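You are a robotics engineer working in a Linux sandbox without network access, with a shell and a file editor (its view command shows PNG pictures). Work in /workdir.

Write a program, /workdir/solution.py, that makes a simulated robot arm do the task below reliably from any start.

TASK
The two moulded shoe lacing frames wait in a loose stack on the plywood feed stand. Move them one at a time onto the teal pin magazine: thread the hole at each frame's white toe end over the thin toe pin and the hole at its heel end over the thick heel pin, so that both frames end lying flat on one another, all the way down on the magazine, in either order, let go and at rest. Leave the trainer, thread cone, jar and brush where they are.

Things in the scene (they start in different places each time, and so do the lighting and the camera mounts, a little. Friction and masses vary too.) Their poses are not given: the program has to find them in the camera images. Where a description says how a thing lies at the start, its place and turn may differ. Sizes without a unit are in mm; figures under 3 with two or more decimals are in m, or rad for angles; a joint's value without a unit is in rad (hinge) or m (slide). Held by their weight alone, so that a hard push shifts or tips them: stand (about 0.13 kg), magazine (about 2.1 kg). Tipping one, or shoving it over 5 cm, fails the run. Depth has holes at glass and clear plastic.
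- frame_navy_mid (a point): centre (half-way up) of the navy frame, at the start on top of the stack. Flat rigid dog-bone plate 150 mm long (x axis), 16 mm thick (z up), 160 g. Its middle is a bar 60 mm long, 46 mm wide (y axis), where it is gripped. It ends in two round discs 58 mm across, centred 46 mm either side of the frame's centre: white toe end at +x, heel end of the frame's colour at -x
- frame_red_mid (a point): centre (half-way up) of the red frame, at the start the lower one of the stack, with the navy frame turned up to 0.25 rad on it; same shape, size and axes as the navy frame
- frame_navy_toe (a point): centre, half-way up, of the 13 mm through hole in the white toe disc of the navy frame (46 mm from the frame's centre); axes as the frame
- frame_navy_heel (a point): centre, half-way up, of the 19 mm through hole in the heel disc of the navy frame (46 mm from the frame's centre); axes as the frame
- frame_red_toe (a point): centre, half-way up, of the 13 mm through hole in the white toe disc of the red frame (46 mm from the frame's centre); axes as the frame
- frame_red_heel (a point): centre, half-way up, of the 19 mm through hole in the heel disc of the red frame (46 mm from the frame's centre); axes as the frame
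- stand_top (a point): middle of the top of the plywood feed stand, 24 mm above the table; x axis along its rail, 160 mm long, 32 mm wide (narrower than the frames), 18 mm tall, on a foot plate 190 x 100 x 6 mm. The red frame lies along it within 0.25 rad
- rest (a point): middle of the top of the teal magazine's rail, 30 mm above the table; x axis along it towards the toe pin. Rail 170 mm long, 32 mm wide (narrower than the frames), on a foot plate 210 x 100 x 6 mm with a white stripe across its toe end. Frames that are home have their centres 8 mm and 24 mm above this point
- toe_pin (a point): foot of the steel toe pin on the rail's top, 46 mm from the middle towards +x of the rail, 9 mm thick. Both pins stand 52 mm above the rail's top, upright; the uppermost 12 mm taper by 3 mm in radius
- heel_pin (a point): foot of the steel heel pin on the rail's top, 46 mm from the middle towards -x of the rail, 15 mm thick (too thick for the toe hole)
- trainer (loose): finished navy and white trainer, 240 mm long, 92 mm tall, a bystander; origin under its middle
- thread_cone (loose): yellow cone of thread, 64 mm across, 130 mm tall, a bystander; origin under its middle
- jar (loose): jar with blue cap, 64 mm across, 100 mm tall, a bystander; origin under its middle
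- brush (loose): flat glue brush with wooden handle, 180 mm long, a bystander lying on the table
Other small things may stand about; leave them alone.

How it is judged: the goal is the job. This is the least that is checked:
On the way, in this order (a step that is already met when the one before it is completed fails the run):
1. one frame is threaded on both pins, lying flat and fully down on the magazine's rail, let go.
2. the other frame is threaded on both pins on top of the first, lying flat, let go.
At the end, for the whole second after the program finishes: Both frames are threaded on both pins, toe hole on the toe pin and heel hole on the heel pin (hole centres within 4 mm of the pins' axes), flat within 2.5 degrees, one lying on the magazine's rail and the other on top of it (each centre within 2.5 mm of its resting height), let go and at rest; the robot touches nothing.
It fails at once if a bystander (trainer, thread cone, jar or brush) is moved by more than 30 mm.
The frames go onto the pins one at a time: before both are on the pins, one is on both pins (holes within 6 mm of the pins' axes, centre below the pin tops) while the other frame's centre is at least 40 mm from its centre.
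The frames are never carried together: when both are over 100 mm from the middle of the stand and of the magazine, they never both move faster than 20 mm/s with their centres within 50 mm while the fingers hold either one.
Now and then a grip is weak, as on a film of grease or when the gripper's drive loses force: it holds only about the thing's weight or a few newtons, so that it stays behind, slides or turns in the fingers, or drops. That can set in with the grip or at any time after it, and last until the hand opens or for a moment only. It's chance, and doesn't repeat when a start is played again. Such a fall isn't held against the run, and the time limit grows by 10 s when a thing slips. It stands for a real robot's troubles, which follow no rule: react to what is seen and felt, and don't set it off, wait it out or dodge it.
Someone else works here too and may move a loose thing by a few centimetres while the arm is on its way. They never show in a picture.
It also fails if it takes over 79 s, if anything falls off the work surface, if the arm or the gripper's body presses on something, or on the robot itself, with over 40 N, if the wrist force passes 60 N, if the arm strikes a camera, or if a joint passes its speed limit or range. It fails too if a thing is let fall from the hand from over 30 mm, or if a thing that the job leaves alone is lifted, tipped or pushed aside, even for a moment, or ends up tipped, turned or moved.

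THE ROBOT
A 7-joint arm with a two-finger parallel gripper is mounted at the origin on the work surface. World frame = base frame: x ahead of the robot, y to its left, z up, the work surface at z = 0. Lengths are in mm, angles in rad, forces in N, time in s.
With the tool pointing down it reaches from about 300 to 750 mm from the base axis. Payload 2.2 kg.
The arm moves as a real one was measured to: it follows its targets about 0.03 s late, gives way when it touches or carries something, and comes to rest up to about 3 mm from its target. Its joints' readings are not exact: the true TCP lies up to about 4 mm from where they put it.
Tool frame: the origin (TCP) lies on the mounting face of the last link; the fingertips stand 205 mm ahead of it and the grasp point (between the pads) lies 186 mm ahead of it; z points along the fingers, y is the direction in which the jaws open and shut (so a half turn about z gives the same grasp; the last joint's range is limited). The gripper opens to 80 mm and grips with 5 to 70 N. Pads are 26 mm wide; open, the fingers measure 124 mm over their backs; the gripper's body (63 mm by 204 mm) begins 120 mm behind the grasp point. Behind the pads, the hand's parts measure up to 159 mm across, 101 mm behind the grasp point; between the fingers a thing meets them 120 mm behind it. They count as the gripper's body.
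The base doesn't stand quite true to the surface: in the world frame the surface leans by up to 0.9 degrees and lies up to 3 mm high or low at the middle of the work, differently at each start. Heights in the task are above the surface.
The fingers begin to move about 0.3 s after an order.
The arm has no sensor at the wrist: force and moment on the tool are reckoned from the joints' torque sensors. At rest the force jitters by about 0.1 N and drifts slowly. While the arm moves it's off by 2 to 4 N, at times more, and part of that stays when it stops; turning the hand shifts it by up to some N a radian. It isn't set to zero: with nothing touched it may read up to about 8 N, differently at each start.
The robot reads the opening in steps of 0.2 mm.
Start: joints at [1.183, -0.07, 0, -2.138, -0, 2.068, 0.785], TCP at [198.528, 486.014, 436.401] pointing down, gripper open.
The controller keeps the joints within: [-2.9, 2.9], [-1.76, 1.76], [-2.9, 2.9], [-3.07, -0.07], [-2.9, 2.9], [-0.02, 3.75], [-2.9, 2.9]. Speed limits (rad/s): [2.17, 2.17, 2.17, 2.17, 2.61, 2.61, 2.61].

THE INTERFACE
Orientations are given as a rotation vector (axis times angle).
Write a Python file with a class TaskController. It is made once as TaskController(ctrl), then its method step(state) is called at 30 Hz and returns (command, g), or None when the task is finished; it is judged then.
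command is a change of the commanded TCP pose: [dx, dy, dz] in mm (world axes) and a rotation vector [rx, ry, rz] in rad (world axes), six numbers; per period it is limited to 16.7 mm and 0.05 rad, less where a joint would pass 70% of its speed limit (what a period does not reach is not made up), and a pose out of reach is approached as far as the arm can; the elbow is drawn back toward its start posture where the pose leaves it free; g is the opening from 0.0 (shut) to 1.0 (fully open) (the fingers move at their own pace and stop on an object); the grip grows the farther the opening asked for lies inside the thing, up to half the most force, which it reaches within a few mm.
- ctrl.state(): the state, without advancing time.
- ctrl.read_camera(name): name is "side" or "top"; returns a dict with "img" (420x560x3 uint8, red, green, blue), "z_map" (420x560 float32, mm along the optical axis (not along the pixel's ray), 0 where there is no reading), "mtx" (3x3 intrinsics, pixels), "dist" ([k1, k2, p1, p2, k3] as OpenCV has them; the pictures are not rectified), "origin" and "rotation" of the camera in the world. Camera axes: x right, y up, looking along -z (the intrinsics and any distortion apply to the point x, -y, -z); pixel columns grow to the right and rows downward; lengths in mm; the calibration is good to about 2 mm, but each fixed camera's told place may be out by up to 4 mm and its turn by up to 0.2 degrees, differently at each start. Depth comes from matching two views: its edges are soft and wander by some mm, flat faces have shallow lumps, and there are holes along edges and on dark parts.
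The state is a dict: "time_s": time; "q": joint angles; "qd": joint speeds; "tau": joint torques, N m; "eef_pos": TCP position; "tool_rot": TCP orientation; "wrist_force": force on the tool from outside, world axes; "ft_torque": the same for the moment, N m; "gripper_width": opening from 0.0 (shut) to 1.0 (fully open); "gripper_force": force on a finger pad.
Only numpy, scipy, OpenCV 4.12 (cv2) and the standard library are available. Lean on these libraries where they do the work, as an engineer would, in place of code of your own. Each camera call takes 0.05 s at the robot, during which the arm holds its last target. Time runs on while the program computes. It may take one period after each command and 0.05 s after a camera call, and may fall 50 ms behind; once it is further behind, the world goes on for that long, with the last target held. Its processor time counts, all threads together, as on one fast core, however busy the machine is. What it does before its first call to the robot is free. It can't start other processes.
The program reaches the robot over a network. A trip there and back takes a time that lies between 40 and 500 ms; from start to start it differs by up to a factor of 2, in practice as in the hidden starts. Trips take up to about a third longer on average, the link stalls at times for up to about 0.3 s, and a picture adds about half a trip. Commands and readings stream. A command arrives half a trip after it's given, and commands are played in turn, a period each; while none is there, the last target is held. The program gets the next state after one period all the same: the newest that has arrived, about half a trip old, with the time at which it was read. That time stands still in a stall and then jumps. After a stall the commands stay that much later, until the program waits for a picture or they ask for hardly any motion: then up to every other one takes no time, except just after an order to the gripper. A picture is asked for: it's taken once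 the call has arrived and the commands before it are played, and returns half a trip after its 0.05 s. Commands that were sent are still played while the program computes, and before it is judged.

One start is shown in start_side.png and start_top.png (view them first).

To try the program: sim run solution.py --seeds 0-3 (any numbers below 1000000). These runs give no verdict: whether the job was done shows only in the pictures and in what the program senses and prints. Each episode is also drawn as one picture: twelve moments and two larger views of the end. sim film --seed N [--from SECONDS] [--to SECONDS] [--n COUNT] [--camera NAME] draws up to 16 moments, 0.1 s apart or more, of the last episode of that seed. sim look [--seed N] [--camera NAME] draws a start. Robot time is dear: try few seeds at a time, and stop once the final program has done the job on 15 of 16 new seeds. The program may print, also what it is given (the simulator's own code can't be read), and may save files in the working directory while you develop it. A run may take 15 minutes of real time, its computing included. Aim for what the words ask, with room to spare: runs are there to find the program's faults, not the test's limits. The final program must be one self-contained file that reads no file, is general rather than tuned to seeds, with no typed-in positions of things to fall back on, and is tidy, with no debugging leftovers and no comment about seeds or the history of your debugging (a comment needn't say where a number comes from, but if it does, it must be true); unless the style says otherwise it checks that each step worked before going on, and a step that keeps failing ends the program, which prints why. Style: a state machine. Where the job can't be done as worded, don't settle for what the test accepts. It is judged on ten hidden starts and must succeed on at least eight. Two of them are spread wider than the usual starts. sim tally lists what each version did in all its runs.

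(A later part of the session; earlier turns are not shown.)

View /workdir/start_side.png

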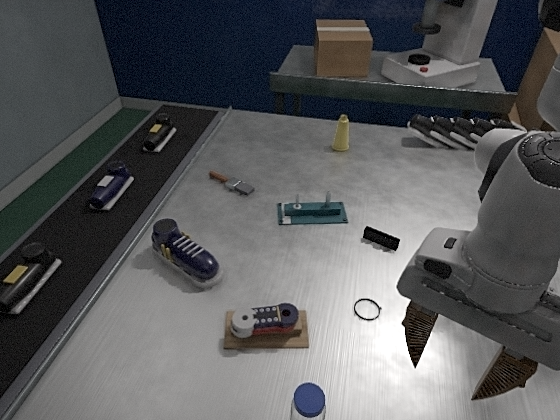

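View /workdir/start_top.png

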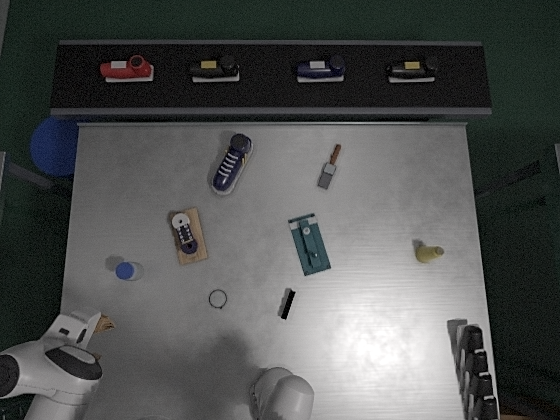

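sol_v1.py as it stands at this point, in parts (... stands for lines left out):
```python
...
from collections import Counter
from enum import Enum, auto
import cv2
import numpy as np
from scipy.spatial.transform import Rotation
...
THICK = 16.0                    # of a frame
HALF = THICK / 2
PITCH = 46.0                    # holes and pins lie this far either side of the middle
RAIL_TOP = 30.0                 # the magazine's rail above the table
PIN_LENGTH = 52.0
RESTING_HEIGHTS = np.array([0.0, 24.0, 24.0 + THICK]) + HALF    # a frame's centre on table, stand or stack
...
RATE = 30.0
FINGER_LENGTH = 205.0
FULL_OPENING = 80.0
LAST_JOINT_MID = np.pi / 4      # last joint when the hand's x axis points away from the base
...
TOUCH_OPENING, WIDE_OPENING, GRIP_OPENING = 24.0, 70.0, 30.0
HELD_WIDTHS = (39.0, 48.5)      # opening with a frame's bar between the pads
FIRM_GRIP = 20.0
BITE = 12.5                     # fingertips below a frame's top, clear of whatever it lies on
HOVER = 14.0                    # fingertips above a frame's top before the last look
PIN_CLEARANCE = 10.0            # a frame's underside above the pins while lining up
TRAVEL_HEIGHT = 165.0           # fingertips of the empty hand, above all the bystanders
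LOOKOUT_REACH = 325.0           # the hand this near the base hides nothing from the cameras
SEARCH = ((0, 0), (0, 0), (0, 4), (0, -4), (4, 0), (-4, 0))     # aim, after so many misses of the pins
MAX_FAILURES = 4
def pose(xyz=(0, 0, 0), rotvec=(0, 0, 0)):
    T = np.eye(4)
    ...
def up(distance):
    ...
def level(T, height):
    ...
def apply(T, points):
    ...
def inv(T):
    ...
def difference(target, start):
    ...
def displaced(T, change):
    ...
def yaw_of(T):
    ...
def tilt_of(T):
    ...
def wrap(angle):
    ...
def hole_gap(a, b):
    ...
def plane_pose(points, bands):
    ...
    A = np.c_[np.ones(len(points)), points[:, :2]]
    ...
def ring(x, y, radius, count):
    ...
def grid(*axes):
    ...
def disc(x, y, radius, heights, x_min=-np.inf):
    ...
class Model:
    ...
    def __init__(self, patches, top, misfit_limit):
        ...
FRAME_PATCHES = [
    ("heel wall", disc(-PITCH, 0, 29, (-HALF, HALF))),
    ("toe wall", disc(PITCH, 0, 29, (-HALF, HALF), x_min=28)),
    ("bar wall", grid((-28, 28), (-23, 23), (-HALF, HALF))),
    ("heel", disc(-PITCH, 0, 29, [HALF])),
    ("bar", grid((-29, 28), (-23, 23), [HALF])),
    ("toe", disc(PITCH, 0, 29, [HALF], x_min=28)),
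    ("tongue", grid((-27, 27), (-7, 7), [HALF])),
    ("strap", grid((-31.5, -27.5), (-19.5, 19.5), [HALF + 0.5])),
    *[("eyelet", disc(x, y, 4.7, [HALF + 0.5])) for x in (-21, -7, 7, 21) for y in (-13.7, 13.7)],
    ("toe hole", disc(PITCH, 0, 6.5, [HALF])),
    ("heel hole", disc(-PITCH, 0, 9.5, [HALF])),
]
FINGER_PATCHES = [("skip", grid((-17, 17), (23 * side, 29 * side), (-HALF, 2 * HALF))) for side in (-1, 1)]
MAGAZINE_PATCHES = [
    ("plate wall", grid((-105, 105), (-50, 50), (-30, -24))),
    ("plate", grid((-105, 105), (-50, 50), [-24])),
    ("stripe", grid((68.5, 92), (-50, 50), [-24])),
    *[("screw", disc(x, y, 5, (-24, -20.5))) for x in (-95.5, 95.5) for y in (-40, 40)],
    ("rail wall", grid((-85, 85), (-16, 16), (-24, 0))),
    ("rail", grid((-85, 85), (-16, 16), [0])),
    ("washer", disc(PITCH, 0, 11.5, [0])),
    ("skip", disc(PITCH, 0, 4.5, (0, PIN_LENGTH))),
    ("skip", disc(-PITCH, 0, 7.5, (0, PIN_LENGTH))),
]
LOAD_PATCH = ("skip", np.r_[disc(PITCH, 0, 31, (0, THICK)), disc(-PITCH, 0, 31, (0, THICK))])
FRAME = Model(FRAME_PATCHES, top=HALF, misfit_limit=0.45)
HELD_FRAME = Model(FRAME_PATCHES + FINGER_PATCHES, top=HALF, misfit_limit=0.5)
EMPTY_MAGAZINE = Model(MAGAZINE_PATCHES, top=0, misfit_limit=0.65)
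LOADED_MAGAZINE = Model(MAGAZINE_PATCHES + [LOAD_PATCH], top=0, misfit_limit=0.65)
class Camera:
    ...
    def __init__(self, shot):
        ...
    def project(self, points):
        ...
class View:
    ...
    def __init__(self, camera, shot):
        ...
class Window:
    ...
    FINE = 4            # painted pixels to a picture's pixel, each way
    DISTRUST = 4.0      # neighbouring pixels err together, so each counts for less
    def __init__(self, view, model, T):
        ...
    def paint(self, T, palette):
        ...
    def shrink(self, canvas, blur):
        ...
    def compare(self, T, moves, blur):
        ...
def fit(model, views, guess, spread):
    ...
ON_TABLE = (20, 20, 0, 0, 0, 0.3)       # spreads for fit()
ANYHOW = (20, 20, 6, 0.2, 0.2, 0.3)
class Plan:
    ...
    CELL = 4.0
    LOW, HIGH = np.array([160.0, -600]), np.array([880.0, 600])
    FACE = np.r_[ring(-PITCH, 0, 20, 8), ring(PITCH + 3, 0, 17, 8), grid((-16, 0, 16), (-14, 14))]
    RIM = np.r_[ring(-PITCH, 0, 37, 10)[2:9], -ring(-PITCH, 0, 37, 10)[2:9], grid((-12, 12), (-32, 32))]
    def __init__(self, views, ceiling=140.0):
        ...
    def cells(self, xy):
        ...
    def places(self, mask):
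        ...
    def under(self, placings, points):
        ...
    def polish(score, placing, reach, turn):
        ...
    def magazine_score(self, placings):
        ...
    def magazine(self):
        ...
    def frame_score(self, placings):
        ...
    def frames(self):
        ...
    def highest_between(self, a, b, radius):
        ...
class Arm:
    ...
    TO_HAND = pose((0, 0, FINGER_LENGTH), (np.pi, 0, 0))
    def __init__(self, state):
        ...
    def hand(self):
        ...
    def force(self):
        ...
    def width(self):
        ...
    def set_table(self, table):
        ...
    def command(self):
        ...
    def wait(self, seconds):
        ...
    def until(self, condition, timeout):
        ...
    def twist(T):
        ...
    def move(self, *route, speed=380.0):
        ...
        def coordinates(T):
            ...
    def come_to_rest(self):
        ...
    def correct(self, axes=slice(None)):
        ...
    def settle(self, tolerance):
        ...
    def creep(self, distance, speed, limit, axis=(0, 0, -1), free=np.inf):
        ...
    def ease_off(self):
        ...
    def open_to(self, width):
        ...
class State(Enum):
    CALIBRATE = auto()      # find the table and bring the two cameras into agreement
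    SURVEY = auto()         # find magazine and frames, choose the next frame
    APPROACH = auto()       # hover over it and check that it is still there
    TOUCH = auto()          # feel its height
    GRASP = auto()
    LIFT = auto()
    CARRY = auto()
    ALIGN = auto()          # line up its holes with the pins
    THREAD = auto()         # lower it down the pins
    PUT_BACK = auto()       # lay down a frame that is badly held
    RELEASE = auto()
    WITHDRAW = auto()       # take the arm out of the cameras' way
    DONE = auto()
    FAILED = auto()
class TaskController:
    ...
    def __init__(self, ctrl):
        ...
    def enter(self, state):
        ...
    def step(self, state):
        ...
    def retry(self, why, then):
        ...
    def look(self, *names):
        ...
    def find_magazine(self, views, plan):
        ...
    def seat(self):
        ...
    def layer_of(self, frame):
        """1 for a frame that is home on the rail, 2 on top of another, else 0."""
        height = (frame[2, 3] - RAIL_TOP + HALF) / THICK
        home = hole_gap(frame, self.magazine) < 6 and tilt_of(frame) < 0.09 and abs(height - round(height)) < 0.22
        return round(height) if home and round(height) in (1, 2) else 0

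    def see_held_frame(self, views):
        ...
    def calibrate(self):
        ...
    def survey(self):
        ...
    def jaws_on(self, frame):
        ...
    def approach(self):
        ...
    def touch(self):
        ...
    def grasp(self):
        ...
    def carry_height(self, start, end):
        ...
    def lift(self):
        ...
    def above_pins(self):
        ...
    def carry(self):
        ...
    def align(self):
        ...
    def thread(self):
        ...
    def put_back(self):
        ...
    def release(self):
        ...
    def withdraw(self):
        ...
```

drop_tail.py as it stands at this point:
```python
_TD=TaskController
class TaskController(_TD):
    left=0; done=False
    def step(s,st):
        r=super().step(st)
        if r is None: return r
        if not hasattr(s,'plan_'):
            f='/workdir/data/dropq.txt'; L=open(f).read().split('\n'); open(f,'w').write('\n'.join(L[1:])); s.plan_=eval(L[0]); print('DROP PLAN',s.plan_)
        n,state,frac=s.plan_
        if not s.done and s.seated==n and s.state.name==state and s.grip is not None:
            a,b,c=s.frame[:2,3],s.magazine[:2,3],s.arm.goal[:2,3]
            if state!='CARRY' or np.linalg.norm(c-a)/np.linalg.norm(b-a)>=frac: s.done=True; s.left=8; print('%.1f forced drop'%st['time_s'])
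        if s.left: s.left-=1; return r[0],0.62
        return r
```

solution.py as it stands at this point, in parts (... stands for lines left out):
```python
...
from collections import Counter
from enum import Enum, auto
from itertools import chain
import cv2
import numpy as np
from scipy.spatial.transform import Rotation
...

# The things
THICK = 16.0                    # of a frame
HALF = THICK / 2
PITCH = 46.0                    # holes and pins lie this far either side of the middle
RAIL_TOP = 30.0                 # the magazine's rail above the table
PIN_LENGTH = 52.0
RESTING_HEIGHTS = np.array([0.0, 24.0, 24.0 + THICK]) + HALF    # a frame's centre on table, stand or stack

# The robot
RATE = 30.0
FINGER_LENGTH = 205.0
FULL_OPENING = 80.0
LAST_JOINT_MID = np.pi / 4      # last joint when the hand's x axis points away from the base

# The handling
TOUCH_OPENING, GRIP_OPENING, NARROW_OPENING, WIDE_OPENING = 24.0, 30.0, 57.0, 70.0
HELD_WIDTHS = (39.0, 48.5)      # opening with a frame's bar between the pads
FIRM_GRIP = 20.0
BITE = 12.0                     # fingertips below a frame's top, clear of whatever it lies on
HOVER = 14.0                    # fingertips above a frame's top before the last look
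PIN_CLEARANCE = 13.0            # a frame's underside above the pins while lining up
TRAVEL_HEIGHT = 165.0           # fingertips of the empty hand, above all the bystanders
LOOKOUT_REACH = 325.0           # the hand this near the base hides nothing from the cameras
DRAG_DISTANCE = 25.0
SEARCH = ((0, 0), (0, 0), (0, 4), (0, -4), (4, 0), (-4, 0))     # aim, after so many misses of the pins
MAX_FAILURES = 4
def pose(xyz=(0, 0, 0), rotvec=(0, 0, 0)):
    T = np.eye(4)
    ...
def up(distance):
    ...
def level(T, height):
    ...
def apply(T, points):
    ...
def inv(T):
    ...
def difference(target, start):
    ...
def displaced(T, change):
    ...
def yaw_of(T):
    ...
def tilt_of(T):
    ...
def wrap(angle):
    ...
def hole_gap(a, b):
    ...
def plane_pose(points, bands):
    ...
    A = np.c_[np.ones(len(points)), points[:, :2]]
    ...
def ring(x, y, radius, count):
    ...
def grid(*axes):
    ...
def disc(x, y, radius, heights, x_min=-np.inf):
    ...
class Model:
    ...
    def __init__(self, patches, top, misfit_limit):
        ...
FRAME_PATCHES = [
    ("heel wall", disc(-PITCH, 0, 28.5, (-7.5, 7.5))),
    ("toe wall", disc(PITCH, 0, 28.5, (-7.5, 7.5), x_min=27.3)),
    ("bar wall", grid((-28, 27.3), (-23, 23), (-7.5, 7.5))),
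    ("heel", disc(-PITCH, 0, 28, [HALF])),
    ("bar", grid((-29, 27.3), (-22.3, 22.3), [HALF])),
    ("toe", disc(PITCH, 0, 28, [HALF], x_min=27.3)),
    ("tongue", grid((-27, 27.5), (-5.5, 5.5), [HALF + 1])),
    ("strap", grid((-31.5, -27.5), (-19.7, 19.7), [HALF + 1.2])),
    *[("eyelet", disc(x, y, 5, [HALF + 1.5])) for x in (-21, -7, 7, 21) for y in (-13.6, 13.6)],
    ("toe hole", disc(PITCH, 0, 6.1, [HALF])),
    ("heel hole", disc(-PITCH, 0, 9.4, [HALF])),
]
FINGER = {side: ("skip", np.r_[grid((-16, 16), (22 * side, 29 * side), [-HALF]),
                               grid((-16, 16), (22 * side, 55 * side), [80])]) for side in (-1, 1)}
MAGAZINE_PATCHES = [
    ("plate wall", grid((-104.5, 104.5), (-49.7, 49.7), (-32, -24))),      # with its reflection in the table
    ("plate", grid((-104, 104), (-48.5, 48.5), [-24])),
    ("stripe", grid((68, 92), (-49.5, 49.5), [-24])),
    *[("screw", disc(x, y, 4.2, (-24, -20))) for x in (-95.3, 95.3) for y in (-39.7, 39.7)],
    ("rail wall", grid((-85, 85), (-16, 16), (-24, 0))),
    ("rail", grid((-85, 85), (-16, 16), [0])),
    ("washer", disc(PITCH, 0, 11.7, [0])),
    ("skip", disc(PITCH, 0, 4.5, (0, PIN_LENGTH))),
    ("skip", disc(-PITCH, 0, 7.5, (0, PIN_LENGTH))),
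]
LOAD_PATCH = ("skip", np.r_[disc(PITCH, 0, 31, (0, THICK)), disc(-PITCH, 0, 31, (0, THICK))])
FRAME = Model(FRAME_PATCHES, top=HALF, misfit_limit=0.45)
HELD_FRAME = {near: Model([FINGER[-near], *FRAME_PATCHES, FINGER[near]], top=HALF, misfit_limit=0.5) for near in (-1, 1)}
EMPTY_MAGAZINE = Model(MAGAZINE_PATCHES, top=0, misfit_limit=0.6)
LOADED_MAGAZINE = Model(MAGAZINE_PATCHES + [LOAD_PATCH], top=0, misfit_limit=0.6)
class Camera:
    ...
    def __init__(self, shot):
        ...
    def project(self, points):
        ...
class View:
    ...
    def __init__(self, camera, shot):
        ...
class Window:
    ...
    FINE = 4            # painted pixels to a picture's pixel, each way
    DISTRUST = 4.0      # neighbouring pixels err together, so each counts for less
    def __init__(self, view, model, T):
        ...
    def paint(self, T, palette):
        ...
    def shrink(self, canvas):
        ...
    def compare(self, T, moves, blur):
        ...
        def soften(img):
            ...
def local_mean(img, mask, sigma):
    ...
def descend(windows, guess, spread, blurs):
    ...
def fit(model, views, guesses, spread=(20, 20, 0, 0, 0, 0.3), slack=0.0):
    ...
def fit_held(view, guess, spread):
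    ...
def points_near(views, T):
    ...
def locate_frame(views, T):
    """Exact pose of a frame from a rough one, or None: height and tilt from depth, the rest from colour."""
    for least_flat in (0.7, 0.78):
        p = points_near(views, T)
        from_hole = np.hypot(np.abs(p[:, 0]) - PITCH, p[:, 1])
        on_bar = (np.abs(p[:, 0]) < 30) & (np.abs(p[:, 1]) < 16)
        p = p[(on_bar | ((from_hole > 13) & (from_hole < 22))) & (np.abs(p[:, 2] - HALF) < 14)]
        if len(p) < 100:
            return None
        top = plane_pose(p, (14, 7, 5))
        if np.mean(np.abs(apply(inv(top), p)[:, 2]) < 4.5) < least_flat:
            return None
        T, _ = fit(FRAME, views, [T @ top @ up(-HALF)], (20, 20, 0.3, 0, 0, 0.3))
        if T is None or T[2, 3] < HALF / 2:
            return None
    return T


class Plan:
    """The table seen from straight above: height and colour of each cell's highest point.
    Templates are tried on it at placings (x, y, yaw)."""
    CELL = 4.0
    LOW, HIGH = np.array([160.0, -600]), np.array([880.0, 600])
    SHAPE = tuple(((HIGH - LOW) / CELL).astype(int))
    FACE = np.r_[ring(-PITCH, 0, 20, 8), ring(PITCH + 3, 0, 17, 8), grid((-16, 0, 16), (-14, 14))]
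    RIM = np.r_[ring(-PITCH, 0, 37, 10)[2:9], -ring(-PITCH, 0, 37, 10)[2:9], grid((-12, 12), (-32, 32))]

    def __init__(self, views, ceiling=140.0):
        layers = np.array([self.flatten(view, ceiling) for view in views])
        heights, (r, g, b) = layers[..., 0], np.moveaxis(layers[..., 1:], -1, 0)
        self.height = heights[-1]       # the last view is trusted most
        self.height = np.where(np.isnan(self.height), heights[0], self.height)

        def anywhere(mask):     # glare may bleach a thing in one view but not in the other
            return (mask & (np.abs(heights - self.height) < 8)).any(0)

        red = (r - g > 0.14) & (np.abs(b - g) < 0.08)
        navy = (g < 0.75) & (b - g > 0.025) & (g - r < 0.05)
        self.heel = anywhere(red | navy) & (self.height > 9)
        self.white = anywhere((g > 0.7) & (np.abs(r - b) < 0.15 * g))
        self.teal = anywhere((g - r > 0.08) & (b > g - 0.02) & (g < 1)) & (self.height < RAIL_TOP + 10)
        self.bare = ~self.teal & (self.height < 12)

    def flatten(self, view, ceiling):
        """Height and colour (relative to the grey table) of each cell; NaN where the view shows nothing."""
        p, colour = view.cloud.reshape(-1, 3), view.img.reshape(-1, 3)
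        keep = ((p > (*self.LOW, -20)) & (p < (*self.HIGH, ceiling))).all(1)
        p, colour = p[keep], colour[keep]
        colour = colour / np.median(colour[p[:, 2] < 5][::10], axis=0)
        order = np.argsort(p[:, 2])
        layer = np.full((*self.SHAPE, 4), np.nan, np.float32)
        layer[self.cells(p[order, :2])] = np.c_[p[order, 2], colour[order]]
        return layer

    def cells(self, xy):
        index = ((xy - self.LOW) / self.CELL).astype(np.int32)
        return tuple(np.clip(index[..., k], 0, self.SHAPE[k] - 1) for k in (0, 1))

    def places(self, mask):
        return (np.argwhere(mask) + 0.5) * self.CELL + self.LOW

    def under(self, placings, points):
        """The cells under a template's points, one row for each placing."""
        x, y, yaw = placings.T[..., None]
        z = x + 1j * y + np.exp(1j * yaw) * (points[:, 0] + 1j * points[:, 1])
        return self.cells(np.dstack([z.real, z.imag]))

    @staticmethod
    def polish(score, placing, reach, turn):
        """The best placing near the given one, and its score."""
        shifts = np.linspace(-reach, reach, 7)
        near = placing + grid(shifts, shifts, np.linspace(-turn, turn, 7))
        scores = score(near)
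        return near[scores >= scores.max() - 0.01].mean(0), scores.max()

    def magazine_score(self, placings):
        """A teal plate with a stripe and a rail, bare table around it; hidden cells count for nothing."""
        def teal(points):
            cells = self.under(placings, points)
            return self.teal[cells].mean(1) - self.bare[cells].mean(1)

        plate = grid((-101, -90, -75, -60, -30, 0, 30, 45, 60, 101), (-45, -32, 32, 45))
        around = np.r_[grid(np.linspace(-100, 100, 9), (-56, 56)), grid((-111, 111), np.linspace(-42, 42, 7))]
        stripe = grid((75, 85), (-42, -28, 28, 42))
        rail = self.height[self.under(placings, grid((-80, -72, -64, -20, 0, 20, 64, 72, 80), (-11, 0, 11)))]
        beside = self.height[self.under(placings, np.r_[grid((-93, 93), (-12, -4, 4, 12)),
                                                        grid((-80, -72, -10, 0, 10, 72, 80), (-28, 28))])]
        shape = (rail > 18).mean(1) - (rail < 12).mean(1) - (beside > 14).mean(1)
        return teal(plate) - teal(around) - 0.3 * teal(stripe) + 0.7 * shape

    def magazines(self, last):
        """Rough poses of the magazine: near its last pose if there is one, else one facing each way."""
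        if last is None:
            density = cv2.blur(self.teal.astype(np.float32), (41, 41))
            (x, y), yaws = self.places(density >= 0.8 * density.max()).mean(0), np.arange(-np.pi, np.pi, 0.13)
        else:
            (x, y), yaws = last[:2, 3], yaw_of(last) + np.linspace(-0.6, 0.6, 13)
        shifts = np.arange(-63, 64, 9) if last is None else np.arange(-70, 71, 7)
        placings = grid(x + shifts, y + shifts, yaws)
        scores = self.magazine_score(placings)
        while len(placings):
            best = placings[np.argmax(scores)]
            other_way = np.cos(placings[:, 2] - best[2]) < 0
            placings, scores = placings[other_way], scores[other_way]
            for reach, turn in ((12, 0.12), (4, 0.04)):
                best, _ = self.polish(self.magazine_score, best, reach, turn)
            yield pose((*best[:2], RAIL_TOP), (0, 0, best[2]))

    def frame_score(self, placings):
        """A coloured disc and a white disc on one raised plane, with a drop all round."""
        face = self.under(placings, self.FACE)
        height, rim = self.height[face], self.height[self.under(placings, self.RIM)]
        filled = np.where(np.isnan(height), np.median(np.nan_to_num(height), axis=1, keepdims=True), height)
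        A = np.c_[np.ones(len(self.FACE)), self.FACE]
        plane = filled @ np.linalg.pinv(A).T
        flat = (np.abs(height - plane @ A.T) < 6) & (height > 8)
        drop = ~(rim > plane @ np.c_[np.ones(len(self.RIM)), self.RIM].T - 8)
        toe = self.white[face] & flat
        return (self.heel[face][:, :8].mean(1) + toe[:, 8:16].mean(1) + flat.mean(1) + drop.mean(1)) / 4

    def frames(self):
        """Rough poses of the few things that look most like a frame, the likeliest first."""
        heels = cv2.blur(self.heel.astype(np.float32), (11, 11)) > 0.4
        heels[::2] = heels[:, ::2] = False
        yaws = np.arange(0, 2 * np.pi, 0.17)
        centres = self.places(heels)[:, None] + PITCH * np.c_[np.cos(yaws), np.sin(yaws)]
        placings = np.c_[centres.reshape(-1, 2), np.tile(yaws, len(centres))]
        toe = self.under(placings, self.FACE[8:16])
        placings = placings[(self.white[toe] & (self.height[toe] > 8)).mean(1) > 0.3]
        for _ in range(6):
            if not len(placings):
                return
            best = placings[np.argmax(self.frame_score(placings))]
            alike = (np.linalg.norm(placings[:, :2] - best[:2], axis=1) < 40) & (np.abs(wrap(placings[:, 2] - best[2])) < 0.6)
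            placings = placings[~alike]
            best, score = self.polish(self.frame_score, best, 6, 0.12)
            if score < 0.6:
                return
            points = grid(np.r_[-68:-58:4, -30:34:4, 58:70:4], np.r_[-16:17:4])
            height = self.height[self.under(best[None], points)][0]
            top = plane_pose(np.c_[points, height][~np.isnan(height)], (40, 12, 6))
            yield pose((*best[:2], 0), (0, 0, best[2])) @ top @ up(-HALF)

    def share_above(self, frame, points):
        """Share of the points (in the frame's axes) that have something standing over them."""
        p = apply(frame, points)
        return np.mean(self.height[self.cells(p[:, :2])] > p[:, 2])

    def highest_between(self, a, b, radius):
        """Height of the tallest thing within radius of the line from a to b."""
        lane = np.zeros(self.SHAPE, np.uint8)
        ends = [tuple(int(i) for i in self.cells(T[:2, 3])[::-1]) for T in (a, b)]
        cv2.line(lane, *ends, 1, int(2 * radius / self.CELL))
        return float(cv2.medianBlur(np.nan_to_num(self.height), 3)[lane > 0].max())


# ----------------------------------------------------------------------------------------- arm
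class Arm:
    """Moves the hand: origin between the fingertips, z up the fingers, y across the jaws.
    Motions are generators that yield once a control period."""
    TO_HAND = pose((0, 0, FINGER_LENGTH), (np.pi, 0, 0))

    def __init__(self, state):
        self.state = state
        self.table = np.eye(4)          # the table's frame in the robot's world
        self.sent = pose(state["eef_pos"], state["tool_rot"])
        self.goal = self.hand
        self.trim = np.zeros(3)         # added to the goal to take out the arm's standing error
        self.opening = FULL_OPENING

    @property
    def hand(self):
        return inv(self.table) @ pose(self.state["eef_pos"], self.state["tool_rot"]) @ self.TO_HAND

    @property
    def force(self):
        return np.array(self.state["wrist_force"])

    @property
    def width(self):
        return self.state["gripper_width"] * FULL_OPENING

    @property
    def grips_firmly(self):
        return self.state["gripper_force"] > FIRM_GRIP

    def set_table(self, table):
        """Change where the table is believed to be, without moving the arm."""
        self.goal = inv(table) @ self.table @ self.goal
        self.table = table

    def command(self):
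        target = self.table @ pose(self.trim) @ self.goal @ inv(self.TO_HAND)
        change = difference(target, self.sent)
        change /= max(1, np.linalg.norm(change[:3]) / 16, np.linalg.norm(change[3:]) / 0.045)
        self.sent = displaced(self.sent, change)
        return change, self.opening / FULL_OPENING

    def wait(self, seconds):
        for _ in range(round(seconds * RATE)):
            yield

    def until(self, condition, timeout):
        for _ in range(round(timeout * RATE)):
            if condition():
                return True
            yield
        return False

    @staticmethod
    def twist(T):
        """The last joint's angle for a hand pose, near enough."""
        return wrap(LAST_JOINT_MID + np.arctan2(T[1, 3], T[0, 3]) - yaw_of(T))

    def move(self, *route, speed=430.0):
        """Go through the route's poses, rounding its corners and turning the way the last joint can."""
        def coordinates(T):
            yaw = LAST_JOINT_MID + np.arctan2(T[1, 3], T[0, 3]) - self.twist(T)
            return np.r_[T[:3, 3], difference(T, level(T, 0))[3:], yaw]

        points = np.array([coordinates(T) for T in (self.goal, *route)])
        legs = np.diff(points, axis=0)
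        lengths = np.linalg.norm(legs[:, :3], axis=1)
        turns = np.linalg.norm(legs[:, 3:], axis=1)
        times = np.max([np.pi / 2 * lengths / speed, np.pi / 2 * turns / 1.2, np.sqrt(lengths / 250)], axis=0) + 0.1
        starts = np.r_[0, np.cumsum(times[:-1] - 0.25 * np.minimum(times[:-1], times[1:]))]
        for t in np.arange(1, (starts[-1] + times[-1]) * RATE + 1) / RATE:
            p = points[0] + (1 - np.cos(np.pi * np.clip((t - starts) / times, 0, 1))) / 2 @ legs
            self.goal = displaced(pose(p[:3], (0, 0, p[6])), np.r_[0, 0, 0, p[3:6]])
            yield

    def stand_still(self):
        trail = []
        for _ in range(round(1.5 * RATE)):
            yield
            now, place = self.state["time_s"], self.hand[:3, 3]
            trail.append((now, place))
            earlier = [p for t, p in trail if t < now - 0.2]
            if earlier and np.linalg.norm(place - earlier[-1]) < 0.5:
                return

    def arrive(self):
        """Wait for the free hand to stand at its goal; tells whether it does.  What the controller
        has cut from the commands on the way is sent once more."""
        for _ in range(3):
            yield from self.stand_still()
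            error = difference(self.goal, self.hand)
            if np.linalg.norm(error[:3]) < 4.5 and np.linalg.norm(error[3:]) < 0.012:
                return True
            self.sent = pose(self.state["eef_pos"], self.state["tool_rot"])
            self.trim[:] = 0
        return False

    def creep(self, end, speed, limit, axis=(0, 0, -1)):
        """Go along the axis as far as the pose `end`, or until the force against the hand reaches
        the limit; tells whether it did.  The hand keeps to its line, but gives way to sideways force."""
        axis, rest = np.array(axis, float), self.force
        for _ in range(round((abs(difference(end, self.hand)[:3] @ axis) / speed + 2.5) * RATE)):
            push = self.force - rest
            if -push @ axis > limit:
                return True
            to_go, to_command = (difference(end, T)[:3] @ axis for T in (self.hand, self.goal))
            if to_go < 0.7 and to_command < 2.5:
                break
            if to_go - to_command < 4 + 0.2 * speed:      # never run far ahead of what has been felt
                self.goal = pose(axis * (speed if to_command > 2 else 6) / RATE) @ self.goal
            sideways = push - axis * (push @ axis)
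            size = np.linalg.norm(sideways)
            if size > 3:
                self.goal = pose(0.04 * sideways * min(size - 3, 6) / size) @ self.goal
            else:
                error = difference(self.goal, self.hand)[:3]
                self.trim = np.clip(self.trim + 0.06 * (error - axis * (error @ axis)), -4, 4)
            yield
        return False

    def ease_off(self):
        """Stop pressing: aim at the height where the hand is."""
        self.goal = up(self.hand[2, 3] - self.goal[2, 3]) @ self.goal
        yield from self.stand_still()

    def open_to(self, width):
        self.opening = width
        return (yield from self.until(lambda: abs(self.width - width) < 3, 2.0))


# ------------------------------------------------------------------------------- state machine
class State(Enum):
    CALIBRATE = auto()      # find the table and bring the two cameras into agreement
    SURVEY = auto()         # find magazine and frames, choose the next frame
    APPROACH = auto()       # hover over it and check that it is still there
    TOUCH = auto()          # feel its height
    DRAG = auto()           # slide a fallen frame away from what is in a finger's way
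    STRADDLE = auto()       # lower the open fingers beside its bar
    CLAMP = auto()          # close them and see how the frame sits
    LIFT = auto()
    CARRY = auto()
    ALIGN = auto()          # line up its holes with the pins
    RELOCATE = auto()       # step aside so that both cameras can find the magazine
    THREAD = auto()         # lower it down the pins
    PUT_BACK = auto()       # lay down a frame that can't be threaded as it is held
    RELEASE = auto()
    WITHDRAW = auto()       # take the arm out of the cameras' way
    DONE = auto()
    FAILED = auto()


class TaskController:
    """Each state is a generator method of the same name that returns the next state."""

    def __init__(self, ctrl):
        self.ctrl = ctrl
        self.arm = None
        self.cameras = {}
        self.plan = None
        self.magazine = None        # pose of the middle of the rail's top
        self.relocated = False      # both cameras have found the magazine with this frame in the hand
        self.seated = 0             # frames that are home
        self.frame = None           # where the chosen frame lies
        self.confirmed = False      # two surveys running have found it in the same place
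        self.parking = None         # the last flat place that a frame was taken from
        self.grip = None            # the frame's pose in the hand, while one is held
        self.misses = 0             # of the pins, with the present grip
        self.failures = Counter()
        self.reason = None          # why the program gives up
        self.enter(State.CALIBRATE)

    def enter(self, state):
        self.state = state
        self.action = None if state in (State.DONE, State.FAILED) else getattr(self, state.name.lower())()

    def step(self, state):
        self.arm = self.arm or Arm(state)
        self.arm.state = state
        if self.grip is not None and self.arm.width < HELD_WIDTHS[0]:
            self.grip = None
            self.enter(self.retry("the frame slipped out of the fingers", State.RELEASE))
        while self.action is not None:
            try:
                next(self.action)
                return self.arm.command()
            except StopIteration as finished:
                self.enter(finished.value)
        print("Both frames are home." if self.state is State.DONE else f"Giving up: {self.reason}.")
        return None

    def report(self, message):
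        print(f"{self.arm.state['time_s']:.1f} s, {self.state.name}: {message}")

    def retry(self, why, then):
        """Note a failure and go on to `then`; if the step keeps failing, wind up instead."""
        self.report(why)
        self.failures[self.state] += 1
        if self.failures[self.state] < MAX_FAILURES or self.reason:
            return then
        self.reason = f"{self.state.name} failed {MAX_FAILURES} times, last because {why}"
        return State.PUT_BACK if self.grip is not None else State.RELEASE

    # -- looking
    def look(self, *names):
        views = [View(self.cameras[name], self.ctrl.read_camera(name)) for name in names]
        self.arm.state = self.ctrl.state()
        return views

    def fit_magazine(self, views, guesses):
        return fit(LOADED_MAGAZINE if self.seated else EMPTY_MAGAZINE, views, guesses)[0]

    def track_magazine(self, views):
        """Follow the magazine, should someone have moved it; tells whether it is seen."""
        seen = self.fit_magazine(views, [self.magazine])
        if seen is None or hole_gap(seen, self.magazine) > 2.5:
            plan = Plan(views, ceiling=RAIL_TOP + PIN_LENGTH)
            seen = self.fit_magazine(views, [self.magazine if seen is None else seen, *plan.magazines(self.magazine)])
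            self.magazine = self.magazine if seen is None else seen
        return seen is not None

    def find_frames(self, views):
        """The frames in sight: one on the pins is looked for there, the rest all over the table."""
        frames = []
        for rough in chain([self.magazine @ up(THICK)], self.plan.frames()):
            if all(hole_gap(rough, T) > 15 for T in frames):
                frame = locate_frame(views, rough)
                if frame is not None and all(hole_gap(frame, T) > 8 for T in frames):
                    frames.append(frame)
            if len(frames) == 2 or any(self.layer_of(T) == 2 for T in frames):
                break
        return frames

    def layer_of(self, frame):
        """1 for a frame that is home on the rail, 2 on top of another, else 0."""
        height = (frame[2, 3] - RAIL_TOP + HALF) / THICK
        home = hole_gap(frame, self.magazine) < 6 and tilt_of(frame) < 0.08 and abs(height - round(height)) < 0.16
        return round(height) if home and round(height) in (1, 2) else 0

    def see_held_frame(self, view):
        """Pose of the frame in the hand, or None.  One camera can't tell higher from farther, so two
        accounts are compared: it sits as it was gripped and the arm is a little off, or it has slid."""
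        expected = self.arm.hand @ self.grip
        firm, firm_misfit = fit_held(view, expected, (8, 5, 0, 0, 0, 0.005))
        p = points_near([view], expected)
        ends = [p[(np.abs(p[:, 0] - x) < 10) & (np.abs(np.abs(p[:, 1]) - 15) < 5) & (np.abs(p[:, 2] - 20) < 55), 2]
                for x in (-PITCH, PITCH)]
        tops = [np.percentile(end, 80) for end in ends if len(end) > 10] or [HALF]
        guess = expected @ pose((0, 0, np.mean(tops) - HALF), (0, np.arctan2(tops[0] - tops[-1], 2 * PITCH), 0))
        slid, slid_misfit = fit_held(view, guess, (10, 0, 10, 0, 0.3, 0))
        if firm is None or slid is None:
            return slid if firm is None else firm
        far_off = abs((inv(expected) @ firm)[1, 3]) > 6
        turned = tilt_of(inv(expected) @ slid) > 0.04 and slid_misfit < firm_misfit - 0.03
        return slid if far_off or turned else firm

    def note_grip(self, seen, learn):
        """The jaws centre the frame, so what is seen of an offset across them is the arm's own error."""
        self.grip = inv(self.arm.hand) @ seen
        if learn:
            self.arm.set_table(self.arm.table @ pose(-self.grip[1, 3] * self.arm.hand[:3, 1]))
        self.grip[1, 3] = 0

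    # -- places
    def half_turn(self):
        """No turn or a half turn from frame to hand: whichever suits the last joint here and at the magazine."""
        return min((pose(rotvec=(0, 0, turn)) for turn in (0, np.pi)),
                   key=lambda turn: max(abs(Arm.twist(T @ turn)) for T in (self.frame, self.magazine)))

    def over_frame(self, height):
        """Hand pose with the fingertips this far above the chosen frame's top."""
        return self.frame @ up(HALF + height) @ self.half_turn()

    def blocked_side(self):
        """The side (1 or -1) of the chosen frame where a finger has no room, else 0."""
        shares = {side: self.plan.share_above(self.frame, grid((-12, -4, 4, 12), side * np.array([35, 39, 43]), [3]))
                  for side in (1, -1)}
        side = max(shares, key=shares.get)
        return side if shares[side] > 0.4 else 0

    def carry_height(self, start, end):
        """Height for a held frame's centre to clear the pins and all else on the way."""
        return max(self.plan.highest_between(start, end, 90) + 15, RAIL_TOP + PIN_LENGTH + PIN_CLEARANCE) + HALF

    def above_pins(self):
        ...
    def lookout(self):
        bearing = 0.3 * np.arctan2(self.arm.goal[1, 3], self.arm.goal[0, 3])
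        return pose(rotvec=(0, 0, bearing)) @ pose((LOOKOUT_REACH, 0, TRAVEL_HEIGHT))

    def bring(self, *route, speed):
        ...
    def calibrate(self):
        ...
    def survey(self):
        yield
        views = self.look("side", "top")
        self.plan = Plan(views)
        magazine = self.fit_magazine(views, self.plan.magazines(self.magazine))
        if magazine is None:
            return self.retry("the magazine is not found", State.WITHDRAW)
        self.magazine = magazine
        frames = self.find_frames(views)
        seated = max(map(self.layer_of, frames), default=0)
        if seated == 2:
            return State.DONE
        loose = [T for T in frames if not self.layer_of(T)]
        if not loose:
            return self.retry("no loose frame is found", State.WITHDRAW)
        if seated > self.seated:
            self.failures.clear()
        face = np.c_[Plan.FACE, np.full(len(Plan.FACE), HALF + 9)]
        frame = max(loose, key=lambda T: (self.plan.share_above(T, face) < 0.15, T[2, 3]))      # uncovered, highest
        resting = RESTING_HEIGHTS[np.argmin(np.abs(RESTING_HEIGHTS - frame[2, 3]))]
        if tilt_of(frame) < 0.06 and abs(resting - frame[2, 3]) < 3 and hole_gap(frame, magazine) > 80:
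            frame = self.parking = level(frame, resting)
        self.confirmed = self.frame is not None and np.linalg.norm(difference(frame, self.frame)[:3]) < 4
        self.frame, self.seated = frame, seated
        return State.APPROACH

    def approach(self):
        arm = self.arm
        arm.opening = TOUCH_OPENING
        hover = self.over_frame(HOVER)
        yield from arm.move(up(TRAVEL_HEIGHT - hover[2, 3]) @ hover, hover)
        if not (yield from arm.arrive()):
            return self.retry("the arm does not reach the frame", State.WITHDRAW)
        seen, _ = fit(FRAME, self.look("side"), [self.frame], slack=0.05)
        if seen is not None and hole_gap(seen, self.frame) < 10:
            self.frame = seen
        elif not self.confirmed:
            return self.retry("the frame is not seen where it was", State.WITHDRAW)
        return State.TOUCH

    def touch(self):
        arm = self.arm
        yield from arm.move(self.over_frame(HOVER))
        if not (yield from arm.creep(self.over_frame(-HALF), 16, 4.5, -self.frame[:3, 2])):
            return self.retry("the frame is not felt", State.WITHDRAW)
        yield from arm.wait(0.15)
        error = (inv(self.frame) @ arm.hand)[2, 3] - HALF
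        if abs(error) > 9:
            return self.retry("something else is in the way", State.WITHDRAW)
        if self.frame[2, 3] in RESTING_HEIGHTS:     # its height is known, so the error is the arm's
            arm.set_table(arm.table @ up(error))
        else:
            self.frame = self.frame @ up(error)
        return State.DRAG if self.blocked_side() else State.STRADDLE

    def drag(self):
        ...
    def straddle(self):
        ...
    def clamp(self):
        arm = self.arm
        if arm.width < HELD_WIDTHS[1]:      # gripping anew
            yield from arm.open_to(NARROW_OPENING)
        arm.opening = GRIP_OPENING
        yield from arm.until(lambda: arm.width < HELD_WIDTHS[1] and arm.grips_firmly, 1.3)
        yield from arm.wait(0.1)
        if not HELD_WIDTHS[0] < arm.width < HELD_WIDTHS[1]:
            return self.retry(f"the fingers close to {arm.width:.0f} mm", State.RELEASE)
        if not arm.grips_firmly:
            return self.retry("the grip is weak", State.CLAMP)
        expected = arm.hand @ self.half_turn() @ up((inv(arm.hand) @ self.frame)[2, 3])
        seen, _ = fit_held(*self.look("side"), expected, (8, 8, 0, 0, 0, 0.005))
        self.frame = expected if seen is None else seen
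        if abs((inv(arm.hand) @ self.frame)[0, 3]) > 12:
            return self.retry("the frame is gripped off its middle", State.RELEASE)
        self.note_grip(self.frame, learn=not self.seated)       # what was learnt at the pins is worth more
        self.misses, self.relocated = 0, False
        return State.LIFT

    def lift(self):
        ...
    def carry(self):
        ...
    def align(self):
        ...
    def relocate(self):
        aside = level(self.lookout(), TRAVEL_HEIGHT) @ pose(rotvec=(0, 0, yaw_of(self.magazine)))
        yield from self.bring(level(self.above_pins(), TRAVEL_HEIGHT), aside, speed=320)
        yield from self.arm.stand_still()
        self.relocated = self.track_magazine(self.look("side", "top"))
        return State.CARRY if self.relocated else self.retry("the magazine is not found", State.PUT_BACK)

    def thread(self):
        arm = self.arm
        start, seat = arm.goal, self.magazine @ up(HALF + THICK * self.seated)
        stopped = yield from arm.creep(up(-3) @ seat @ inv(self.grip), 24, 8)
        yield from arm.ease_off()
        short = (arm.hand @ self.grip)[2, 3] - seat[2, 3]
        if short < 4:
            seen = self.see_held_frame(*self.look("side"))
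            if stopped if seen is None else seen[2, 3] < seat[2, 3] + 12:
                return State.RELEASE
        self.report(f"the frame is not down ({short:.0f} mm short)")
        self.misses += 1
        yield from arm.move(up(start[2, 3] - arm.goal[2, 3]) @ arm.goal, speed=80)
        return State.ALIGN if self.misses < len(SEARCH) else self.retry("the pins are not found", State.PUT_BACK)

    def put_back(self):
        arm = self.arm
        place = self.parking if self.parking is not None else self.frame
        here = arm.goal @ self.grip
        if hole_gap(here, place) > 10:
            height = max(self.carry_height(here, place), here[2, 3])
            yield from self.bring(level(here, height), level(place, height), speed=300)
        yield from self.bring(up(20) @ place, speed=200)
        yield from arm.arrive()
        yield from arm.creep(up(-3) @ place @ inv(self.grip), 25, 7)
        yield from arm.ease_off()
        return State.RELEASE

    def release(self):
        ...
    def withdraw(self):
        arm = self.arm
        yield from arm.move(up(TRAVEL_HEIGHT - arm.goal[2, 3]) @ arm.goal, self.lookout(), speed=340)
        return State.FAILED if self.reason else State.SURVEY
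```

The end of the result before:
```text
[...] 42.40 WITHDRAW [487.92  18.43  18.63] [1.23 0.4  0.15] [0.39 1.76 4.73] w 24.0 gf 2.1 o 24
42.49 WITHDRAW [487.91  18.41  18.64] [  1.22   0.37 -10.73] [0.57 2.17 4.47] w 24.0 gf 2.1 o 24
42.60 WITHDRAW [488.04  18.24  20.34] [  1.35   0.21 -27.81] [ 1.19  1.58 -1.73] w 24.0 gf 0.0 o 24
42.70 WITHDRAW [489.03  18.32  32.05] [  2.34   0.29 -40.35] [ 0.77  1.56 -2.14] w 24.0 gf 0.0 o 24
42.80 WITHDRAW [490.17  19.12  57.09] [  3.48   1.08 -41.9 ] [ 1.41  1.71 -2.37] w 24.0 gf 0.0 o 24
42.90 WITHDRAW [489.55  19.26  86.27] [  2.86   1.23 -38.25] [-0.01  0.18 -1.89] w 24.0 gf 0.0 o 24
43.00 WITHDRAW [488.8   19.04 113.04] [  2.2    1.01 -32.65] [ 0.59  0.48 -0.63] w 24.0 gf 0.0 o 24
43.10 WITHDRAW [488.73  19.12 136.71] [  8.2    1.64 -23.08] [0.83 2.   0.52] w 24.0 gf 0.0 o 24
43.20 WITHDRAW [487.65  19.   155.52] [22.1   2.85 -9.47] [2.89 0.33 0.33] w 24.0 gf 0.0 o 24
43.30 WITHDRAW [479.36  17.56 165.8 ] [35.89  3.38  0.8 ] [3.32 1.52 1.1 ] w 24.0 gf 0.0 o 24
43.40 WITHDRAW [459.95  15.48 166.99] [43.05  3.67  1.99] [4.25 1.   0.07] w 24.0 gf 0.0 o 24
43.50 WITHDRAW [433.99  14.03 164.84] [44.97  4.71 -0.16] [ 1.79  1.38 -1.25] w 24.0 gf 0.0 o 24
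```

```bash
cd /workdir; python3 - <<'E'
s=open('solution.py').read()
def rep(a,b,cnt=1):
    global s
    assert s.count(a)>=1,a
    s=s.replace(a,b)
def between(a,b,new):
    global s
    i=s.index(a); j=s.index(b,i) if b else len(s); s=s[:i]+new+s[j:]
between('RESTING_HEIGHTS =','\n\n# The robot',"STAND_HEIGHTS = (24.0 + HALF, 24.0 + THICK + HALF)      # a frame's centre on the stand, or on another there")
rep('''        times = np.max([np.pi / 2 * lengths / speed, np.pi / 2 * turns / 1.2, np.sqrt(lengths / 250)], axis=0) + 0.1
''','''        stretches = np.abs(np.diff(np.hypot(*points[:, :2].T)))     # these work the elbow hardest
        at_top_speed = np.max([lengths / speed, stretches / 310, turns / 1.2], axis=0)
        times = np.maximum(np.pi / 2 * at_top_speed, np.sqrt(lengths / 250)) + 0.1
''')
between('    def stand_still','    def creep','''    def stand_still(self, seconds=0.2):
        """Wait until the hand has not moved for so long."""
        trail = []
        for _ in range(round((seconds + 1.3) * RATE)):
            yield
            now, place = self.state["time_s"], self.hand[:3, 3]
            trail.append((now, place))
            earlier = [p for t, p in trail if t < now - seconds]
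            if earlier and np.linalg.norm(place - earlier[-1]) < 0.5:
                return

    def arrive(self):
        """Wait for the free hand to stand at its goal; tells whether it does.  If it stays away for
        longer than the link can stall, the controller has cut commands short: they are made up once."""
        for patience in (0.2, 0.7, 0.4):
            yield from self.stand_still(patience)
            error = difference(self.goal, self.hand)
            if np.linalg.norm(error[:3]) < 5 and np.linalg.norm(error[3:]) < 0.015:
                return True
            if self.force[2] > 14:      # resting on something
                break
            if patience == 0.7:
                self.sent = pose(self.state["eef_pos"], self.state["tool_rot"])
                self.trim[:] = 0
        return False

''')
between('    def half_turn','    def blocked_side','''    def over_frame(self, height):
        """Hand pose with the fingertips this far above the chosen frame's top."""
        return self.frame @ up(HALF + height) @ self.half_turn

''')
rep('self.half_turn()','self.half_turn')
rep('''        self.confirmed = False      # two surveys running have found it in the same place
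''','''        self.half_turn = None       # from frame to hand, or no turn
        self.confirmed = False      # missed from close by, it was found in the same place again
''')
between('        seated = max(map(','    def approach','''        seated = max(map(self.layer_of, frames), default=0)
        if seated == 2:
            return State.DONE
        loose = [T for T in frames if not self.layer_of(T)]
        if not loose:
            return self.retry("no loose frame is found", State.WITHDRAW)
        askew_on_rail = any(hole_gap(T, magazine) < 10 and T[2, 3] < RAIL_TOP + THICK for T in loose)
        self.seated = 0 if askew_on_rail else max(seated, self.seated)      # a fallen frame may hide a seated one
        self.choose(loose)
        return State.APPROACH

''')
rep('''    # -- places
''','''    def choose(self, loose):
        """Take an uncovered frame before a covered one, then one in the magazine's way, then the highest."""
        def by_magazine(T):
            return np.linalg.norm(difference(T, self.magazine)[:2]) < 80

        face = np.c_[Plan.FACE, np.full(len(Plan.FACE), HALF + 9)]
        frame = max(loose, key=lambda T: (self.plan.share_above(T, face) < 0.15, by_magazine(T), T[2, 3]))
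        if tilt_of(frame) < 0.07 and not by_magazine(frame):
            height = next((known for known in STAND_HEIGHTS if abs(known - frame[2, 3]) < 4.5), frame[2, 3])
            frame = self.parking = level(frame, height)
        self.confirmed = self.failures[State.APPROACH] > 0 and hole_gap(frame, self.frame) < 4
        self.frame = frame
        self.half_turn = min((pose(rotvec=(0, 0, turn)) for turn in (0, np.pi)),        # to suit the last joint
                             key=lambda turn: max(abs(Arm.twist(T @ turn) - 0.4) for T in (frame, self.magazine)))

    # -- places
''')
rep('''        elif not self.confirmed:''','''        elif seen is not None or not self.confirmed:''')
rep("if self.frame[2, 3] in RESTING_HEIGHTS:     #","if np.isclose(self.frame[2, 3], STAND_HEIGHTS).any():       #")
rep('abs(height - round(height)) < 0.16','abs(height - round(height)) < 0.2')
rep('+ 15, RAIL_TOP + PIN_LENGTH + PIN_CLEARANCE) + HALF',', RAIL_TOP + PIN_LENGTH) + 18 + HALF')
rep('highest_between(start, end, 90) ,','highest_between(start, end, 90),')
rep('''        bearing = 0.3 * np.arctan2(self.arm.goal[1, 3], self.arm.goal[0, 3])
''','''        """Where the hand waits during a survey; after a fruitless one, well to one side or the other."""
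        bearing = (0.3 * np.arctan2(self.arm.goal[1, 3], self.arm.goal[0, 3]), 0.9, -0.9)[self.failures[State.SURVEY] % 3]
''')
rep('''            if stopped if seen is None else seen[2, 3] < seat[2, 3] + 12:
                return State.RELEASE
''','''            is_down = stopped if seen is None else seen[2, 3] < seat[2, 3] + 12
            if is_down:
                if not self.seated:
                    self.failures.clear()
                self.seated = 1     # only the survey counts the second
                return State.RELEASE
''')
rep('''        here = arm.goal @ self.grip
        if hole_gap(here, place) > 10:''','''        turn = difference(self.grip, level(self.grip, 0))[3:]
        if np.linalg.norm(turn) > 0.5:      # tilt the hand no more than this to level the frame
            self.grip = displaced(self.grip, np.r_[0, 0, 0, turn * (0.5 / np.linalg.norm(turn) - 1)])
        here = arm.goal @ self.grip
        if hole_gap(here, place) > 10:''')
rep('self.lookout(), speed=340)','self.lookout())')
rep('''        aside = level(self.lookout(), TRAVEL_HEIGHT) @ pose(rotvec=(0, 0, yaw_of(self.magazine)))
        yield from self.bring(level(self.above_pins(), TRAVEL_HEIGHT), aside, speed=320)
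''','''        above = level(self.above_pins(), TRAVEL_HEIGHT)
        aside = pose(self.lookout()[:3, 3], (0, 0, yaw_of(above)))
        yield from self.bring(above, aside, speed=320)
''')
open('solution.py','w').write(s)
E
cat > inj_tail.py <<'E'
_TD=TaskController
class TaskController(_TD):
    left=0; done=False; mode=None; n=0
    def step(s,st):
        if s.mode is None:
            f='/workdir/data/dropq.txt'; L=open(f).read().split('\n'); open(f,'w').write('\n'.join(L[1:])); s.mode=eval(L[0]); print('INJECT',s.mode)
        m=s.mode
        if m[0]=='droppins' and not s.done and s.state.name=='THREAD' and s.seated==m[1]:
            s.done=True; s.left=8; s.hold=30; print('forced drop',st['time_s'])
        if getattr(s,'hold',0):
            s.hold-=1; s.left=max(s.left-1,0); s.arm.state=st; return np.zeros(6),(0.62 if s.left else 30/80)
        return super().step(st)
    def above_pins(s):
        T=super().above_pins(); m=s.mode
        if m[0]=='droppins' and not s.done and s.seated==m[1]: return T@pose(m[2],m[3])
        if m[0]=='bias' and s.seated==m[1]: return T@pose(m[2])
        return T
    def track_magazine(s,V):
        if s.mode[0]=='blind' and len(V)==1 and not s.seated: return False
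        return super().track_magazine(V)
    def see_held_frame(s,v):
        if s.mode[0]=='blind' and s.seated: return None
        return super().see_held_frame(v)
E
printf '("droppins",0,(3,9,0),(0,0,0))\n("droppins",1,(0,9,0),(0,0,0.2))\n("bias",0,(0,-7,0))\n("blind",)\n' > data/dropq.txt
cat solution.py dbg_tail.py inj_tail.py > inj.py; for s in 18 19 20 21; do sim run inj.py --seeds $s; done
```

```text
seed 18: ran (63.42 s, 5.91 s of it while the program computed)
  peaks (forces smoothed over 0.04 s; joint_speed as a share of its limit): {'wrist_N': 7.32, 'joint_speed': 0.48}; upsets: ['magazine was moved 35 mm at 13.3 s']
  printed:
    INJECT ('droppins', 0, (3, 9, 0), (0, 0, 0))
    1.4 frame [ 496.47 -125.43   48.      0.      0.     -6.15] mag [423.36 277.56  30.     0.     0.     4.29]
        held ALIGN [ 1.66 -1.82  0.    0.    0.    0.09] 0.32 0.32
        held ALIGN [-0.26  0.18  0.    0.    0.   -0.  ] 0.30 0.29
    forced drop 17.8917
    18.9 s, THREAD: the frame slipped out of the fingers
        layer 0 [  0.2   81.02 -19.08  -5.27  -1.9  -18.7 ]
    21.8 frame [ 491.32 -127.81   32.      0.      0.    -12.75] mag [453.65 294.08  30.     0.     0.     4.19]
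        held ALIGN [ 1.33 -1.43 -0.    0.    0.    0.19] 0.28 0.28
        held THREAD [ 0.33  0.33 -0.    0.    0.    0.14] 0.17 0.17
    38.4 release at [  0.4    0.22 -17.16  -0.11  -0.03  -0.09]
        layer 1 [ 0.12  1.32  7.7   0.81 -0.07  0.22]
        layer 0 [  0.24  80.94 -19.03  -4.21  -1.31 -19.23]
    41.4 frame [448.31 374.8   10.97  -4.21  -1.31 -15.03] mag [453.99 294.06  30.     0.     0.     4.2 ]
        held ALIGN [ 0.42 -0.33 -0.    0.    0.    0.27] 0.28 0.28
        held THREAD [0.32 0.35 0.   0.   0.   0.32] 0.17 0.16
    58.3 release at [ 0.36  0.28 -1.24 -0.05 -0.02 -0.  ]
        layer 2 [ 0.33  1.03 23.65  1.55  0.05  0.75]
    Both frames are home.
    KEY 48749 worst misfits {'FRAME': 0.41, 'EMPTY_MAGAZINE': 0.47, 'LOADED_MAGAZINE': 0.32} best rejected 0.76
seed 18 drawn, picture: /workdir/pics/film_27_18.png
1 run
seed 19: ran (63.39 s, 5.07 s of it while the program computed)
  peaks (forces smoothed over 0.04 s; joint_speed as a share of its limit): {'wrist_N': 9.03, 'joint_speed': 0.55}
  printed:
    INJECT ('droppins', 1, (0, 9, 0), (0, 0, 0.2))
    1.4 frame [ 588.45 -185.38   48.      0.      0.    -29.72] mag [592.57 227.76  30.     0.     0.     2.21]
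        held ALIGN [ 1.16 -3.12  0.    0.    0.    0.25] 0.29 0.29
        held THREAD [0.09 1.14 0.   0.   0.   0.06] 0.16 0.16
    19.6 release at [  0.45   0.12 -15.98  -0.07  -0.01  -0.09]
        layer 1 [ 0.32  0.51  7.46 -0.2   0.03  0.04]
    23.0 frame [ 586.84 -186.22   32.      0.      0.    -27.55] mag [592.6  228.27  30.     0.     0.     2.35]
        held ALIGN [ 0.6   2.3  -0.    0.    0.    0.09] 0.33 0.32
    forced drop 36.7083
    37.7 s, THREAD: the frame slipped out of the fingers
        layer 0 [-12.    29.48  22.21 -10.24  11.16  41.3 ]
    41.1 frame [579.45 256.71  52.21 -10.24  11.16  43.92] mag [592.8  227.81  30.     0.     0.     2.63]
        held ALIGN [ 1.03 -0.    2.6  -0.   -3.01 -0.  ] 0.36 0.32
        held ALIGN [ 0.18 -0.49  0.    0.    0.   -0.16] 0.30 0.29
        held THREAD [ 0.23 -0.   -0.89  0.   -2.86 -0.  ] 0.16 0.12
    57.9 release at [ 0.57  0.12  1.5   0.05  0.   -0.02]
        layer 2 [ 0.87 -0.84 23.84 -0.81  0.4  -2.4 ]
    Both frames are home.
    KEY 60261 worst misfits {'FRAME': 0.28, 'EMPTY_MAGAZINE': 0.41, 'LOADED_MAGAZINE': 0.37} best rejected 0.66
seed 19 drawn, picture: /workdir/pics/film_28_19.png
1 run
seed 20: ran (50.43 s, 4.62 s of it while the program computed)
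  peaks (forces smoothed over 0.04 s; joint_speed as a share of its limit): {'wrist_N': 10.67, 'joint_speed': 0.5}; upsets: ['magazine was moved 26 mm at 3.7 s']
  printed:
    INJECT ('bias', 0, (0, -7, 0))
    1.3 frame [ 557.1  -305.45   48.      0.      0.      4.31] mag [546.09 128.21  30.     0.     0.    27.86]
        held ALIGN [ 1.33 -1.68  0.    0.    0.    0.21] 0.28 0.29
        held ALIGN [ 0.52 -0.11 -0.    0.    0.    0.18] 0.25 0.24
    18.4 s, THREAD: the frame is not down (53 mm short)
        held ALIGN [-0.19 -0.18 -0.    0.    0.    0.16] 0.27 0.27
    20.7 s, THREAD: the frame is not down (53 mm short)
        held ALIGN [-0.08 -0.37  0.    0.    0.    0.18] 0.26 0.27
        held THREAD [-0.41  0.52  0.    0.    0.   -0.06] 0.24 0.22
    25.9 release at [  0.31  -1.94 -14.85   0.12   0.06   0.  ]
        layer 1 [-0.44 -2.13  7.71 -2.08  0.   -0.89]
    28.9 frame [ 562.37 -301.91   32.      0.      0.     -4.82] mag [525.4  144.05  30.     0.     0.    28.12]
        held ALIGN [2.08 0.93 0.   0.   0.   0.19] 0.28 0.27
        held THREAD [-0.34  0.16  0.    0.    0.    0.04] 0.28 0.29
    45.6 release at [ 0.25  0.2   0.96 -0.03  0.08 -0.1 ]
        layer 2 [-0.31 -1.72 23.55 -2.18 -0.08 -0.72]
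    Both frames are home.
    KEY 51283 worst misfits {'FRAME': 0.19, 'EMPTY_MAGAZINE': 0.4, 'LOADED_MAGAZINE': 0.38} best rejected 0.56
seed 20 drawn, picture: /workdir/pics/film_29_20.png
1 run
seed 21: ran (47.46 s, 3.54 s of it while the program computed)
  peaks (forces smoothed over 0.04 s; joint_speed as a share of its limit): {'wrist_N': 9.89, 'joint_speed': 0.45}
  printed:
    INJECT ('blind',)
    1.2 frame [585.   156.27  48.     0.     0.   -17.32] mag [ 566.46 -193.14   30.      0.      0.    -22.21]
    14.1 s, ALIGN: the magazine is not seen
        held ALIGN [-1.89 -0.67 -0.    0.    0.    0.02] 0.17 0.17
        held THREAD [-0.15  0.33  0.   -0.    0.   -0.03] 0.16 0.16
    23.2 release at [  0.62   0.03 -15.48   0.07  -0.    -0.01]
        layer 1 [ 0.54  1.05  8.06  0.87  0.77 -0.52]
    26.5 frame [588.12 152.84  32.     0.     0.    -9.24] mag [ 566.27 -193.46   30.      0.      0.    -22.22]
    34.4 s, LIFT: the grip has weakened
    39.6 s, ALIGN: the frame is not made out in the hand, going by feel
    42.5 release at [ 0.46 -0.01  0.25  0.07 -0.05 -0.01]
        layer 2 [-1.87  0.52 24.01 -0.84  0.55 -0.13]
    Both frames are home.
    KEY 73845 worst misfits {'FRAME': 0.18, 'EMPTY_MAGAZINE': 0.26, 'LOADED_MAGAZINE': 0.29} best rejected 0.68
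seed 21 drawn, picture: /workdir/pics/film_30_21.png
1 run
```

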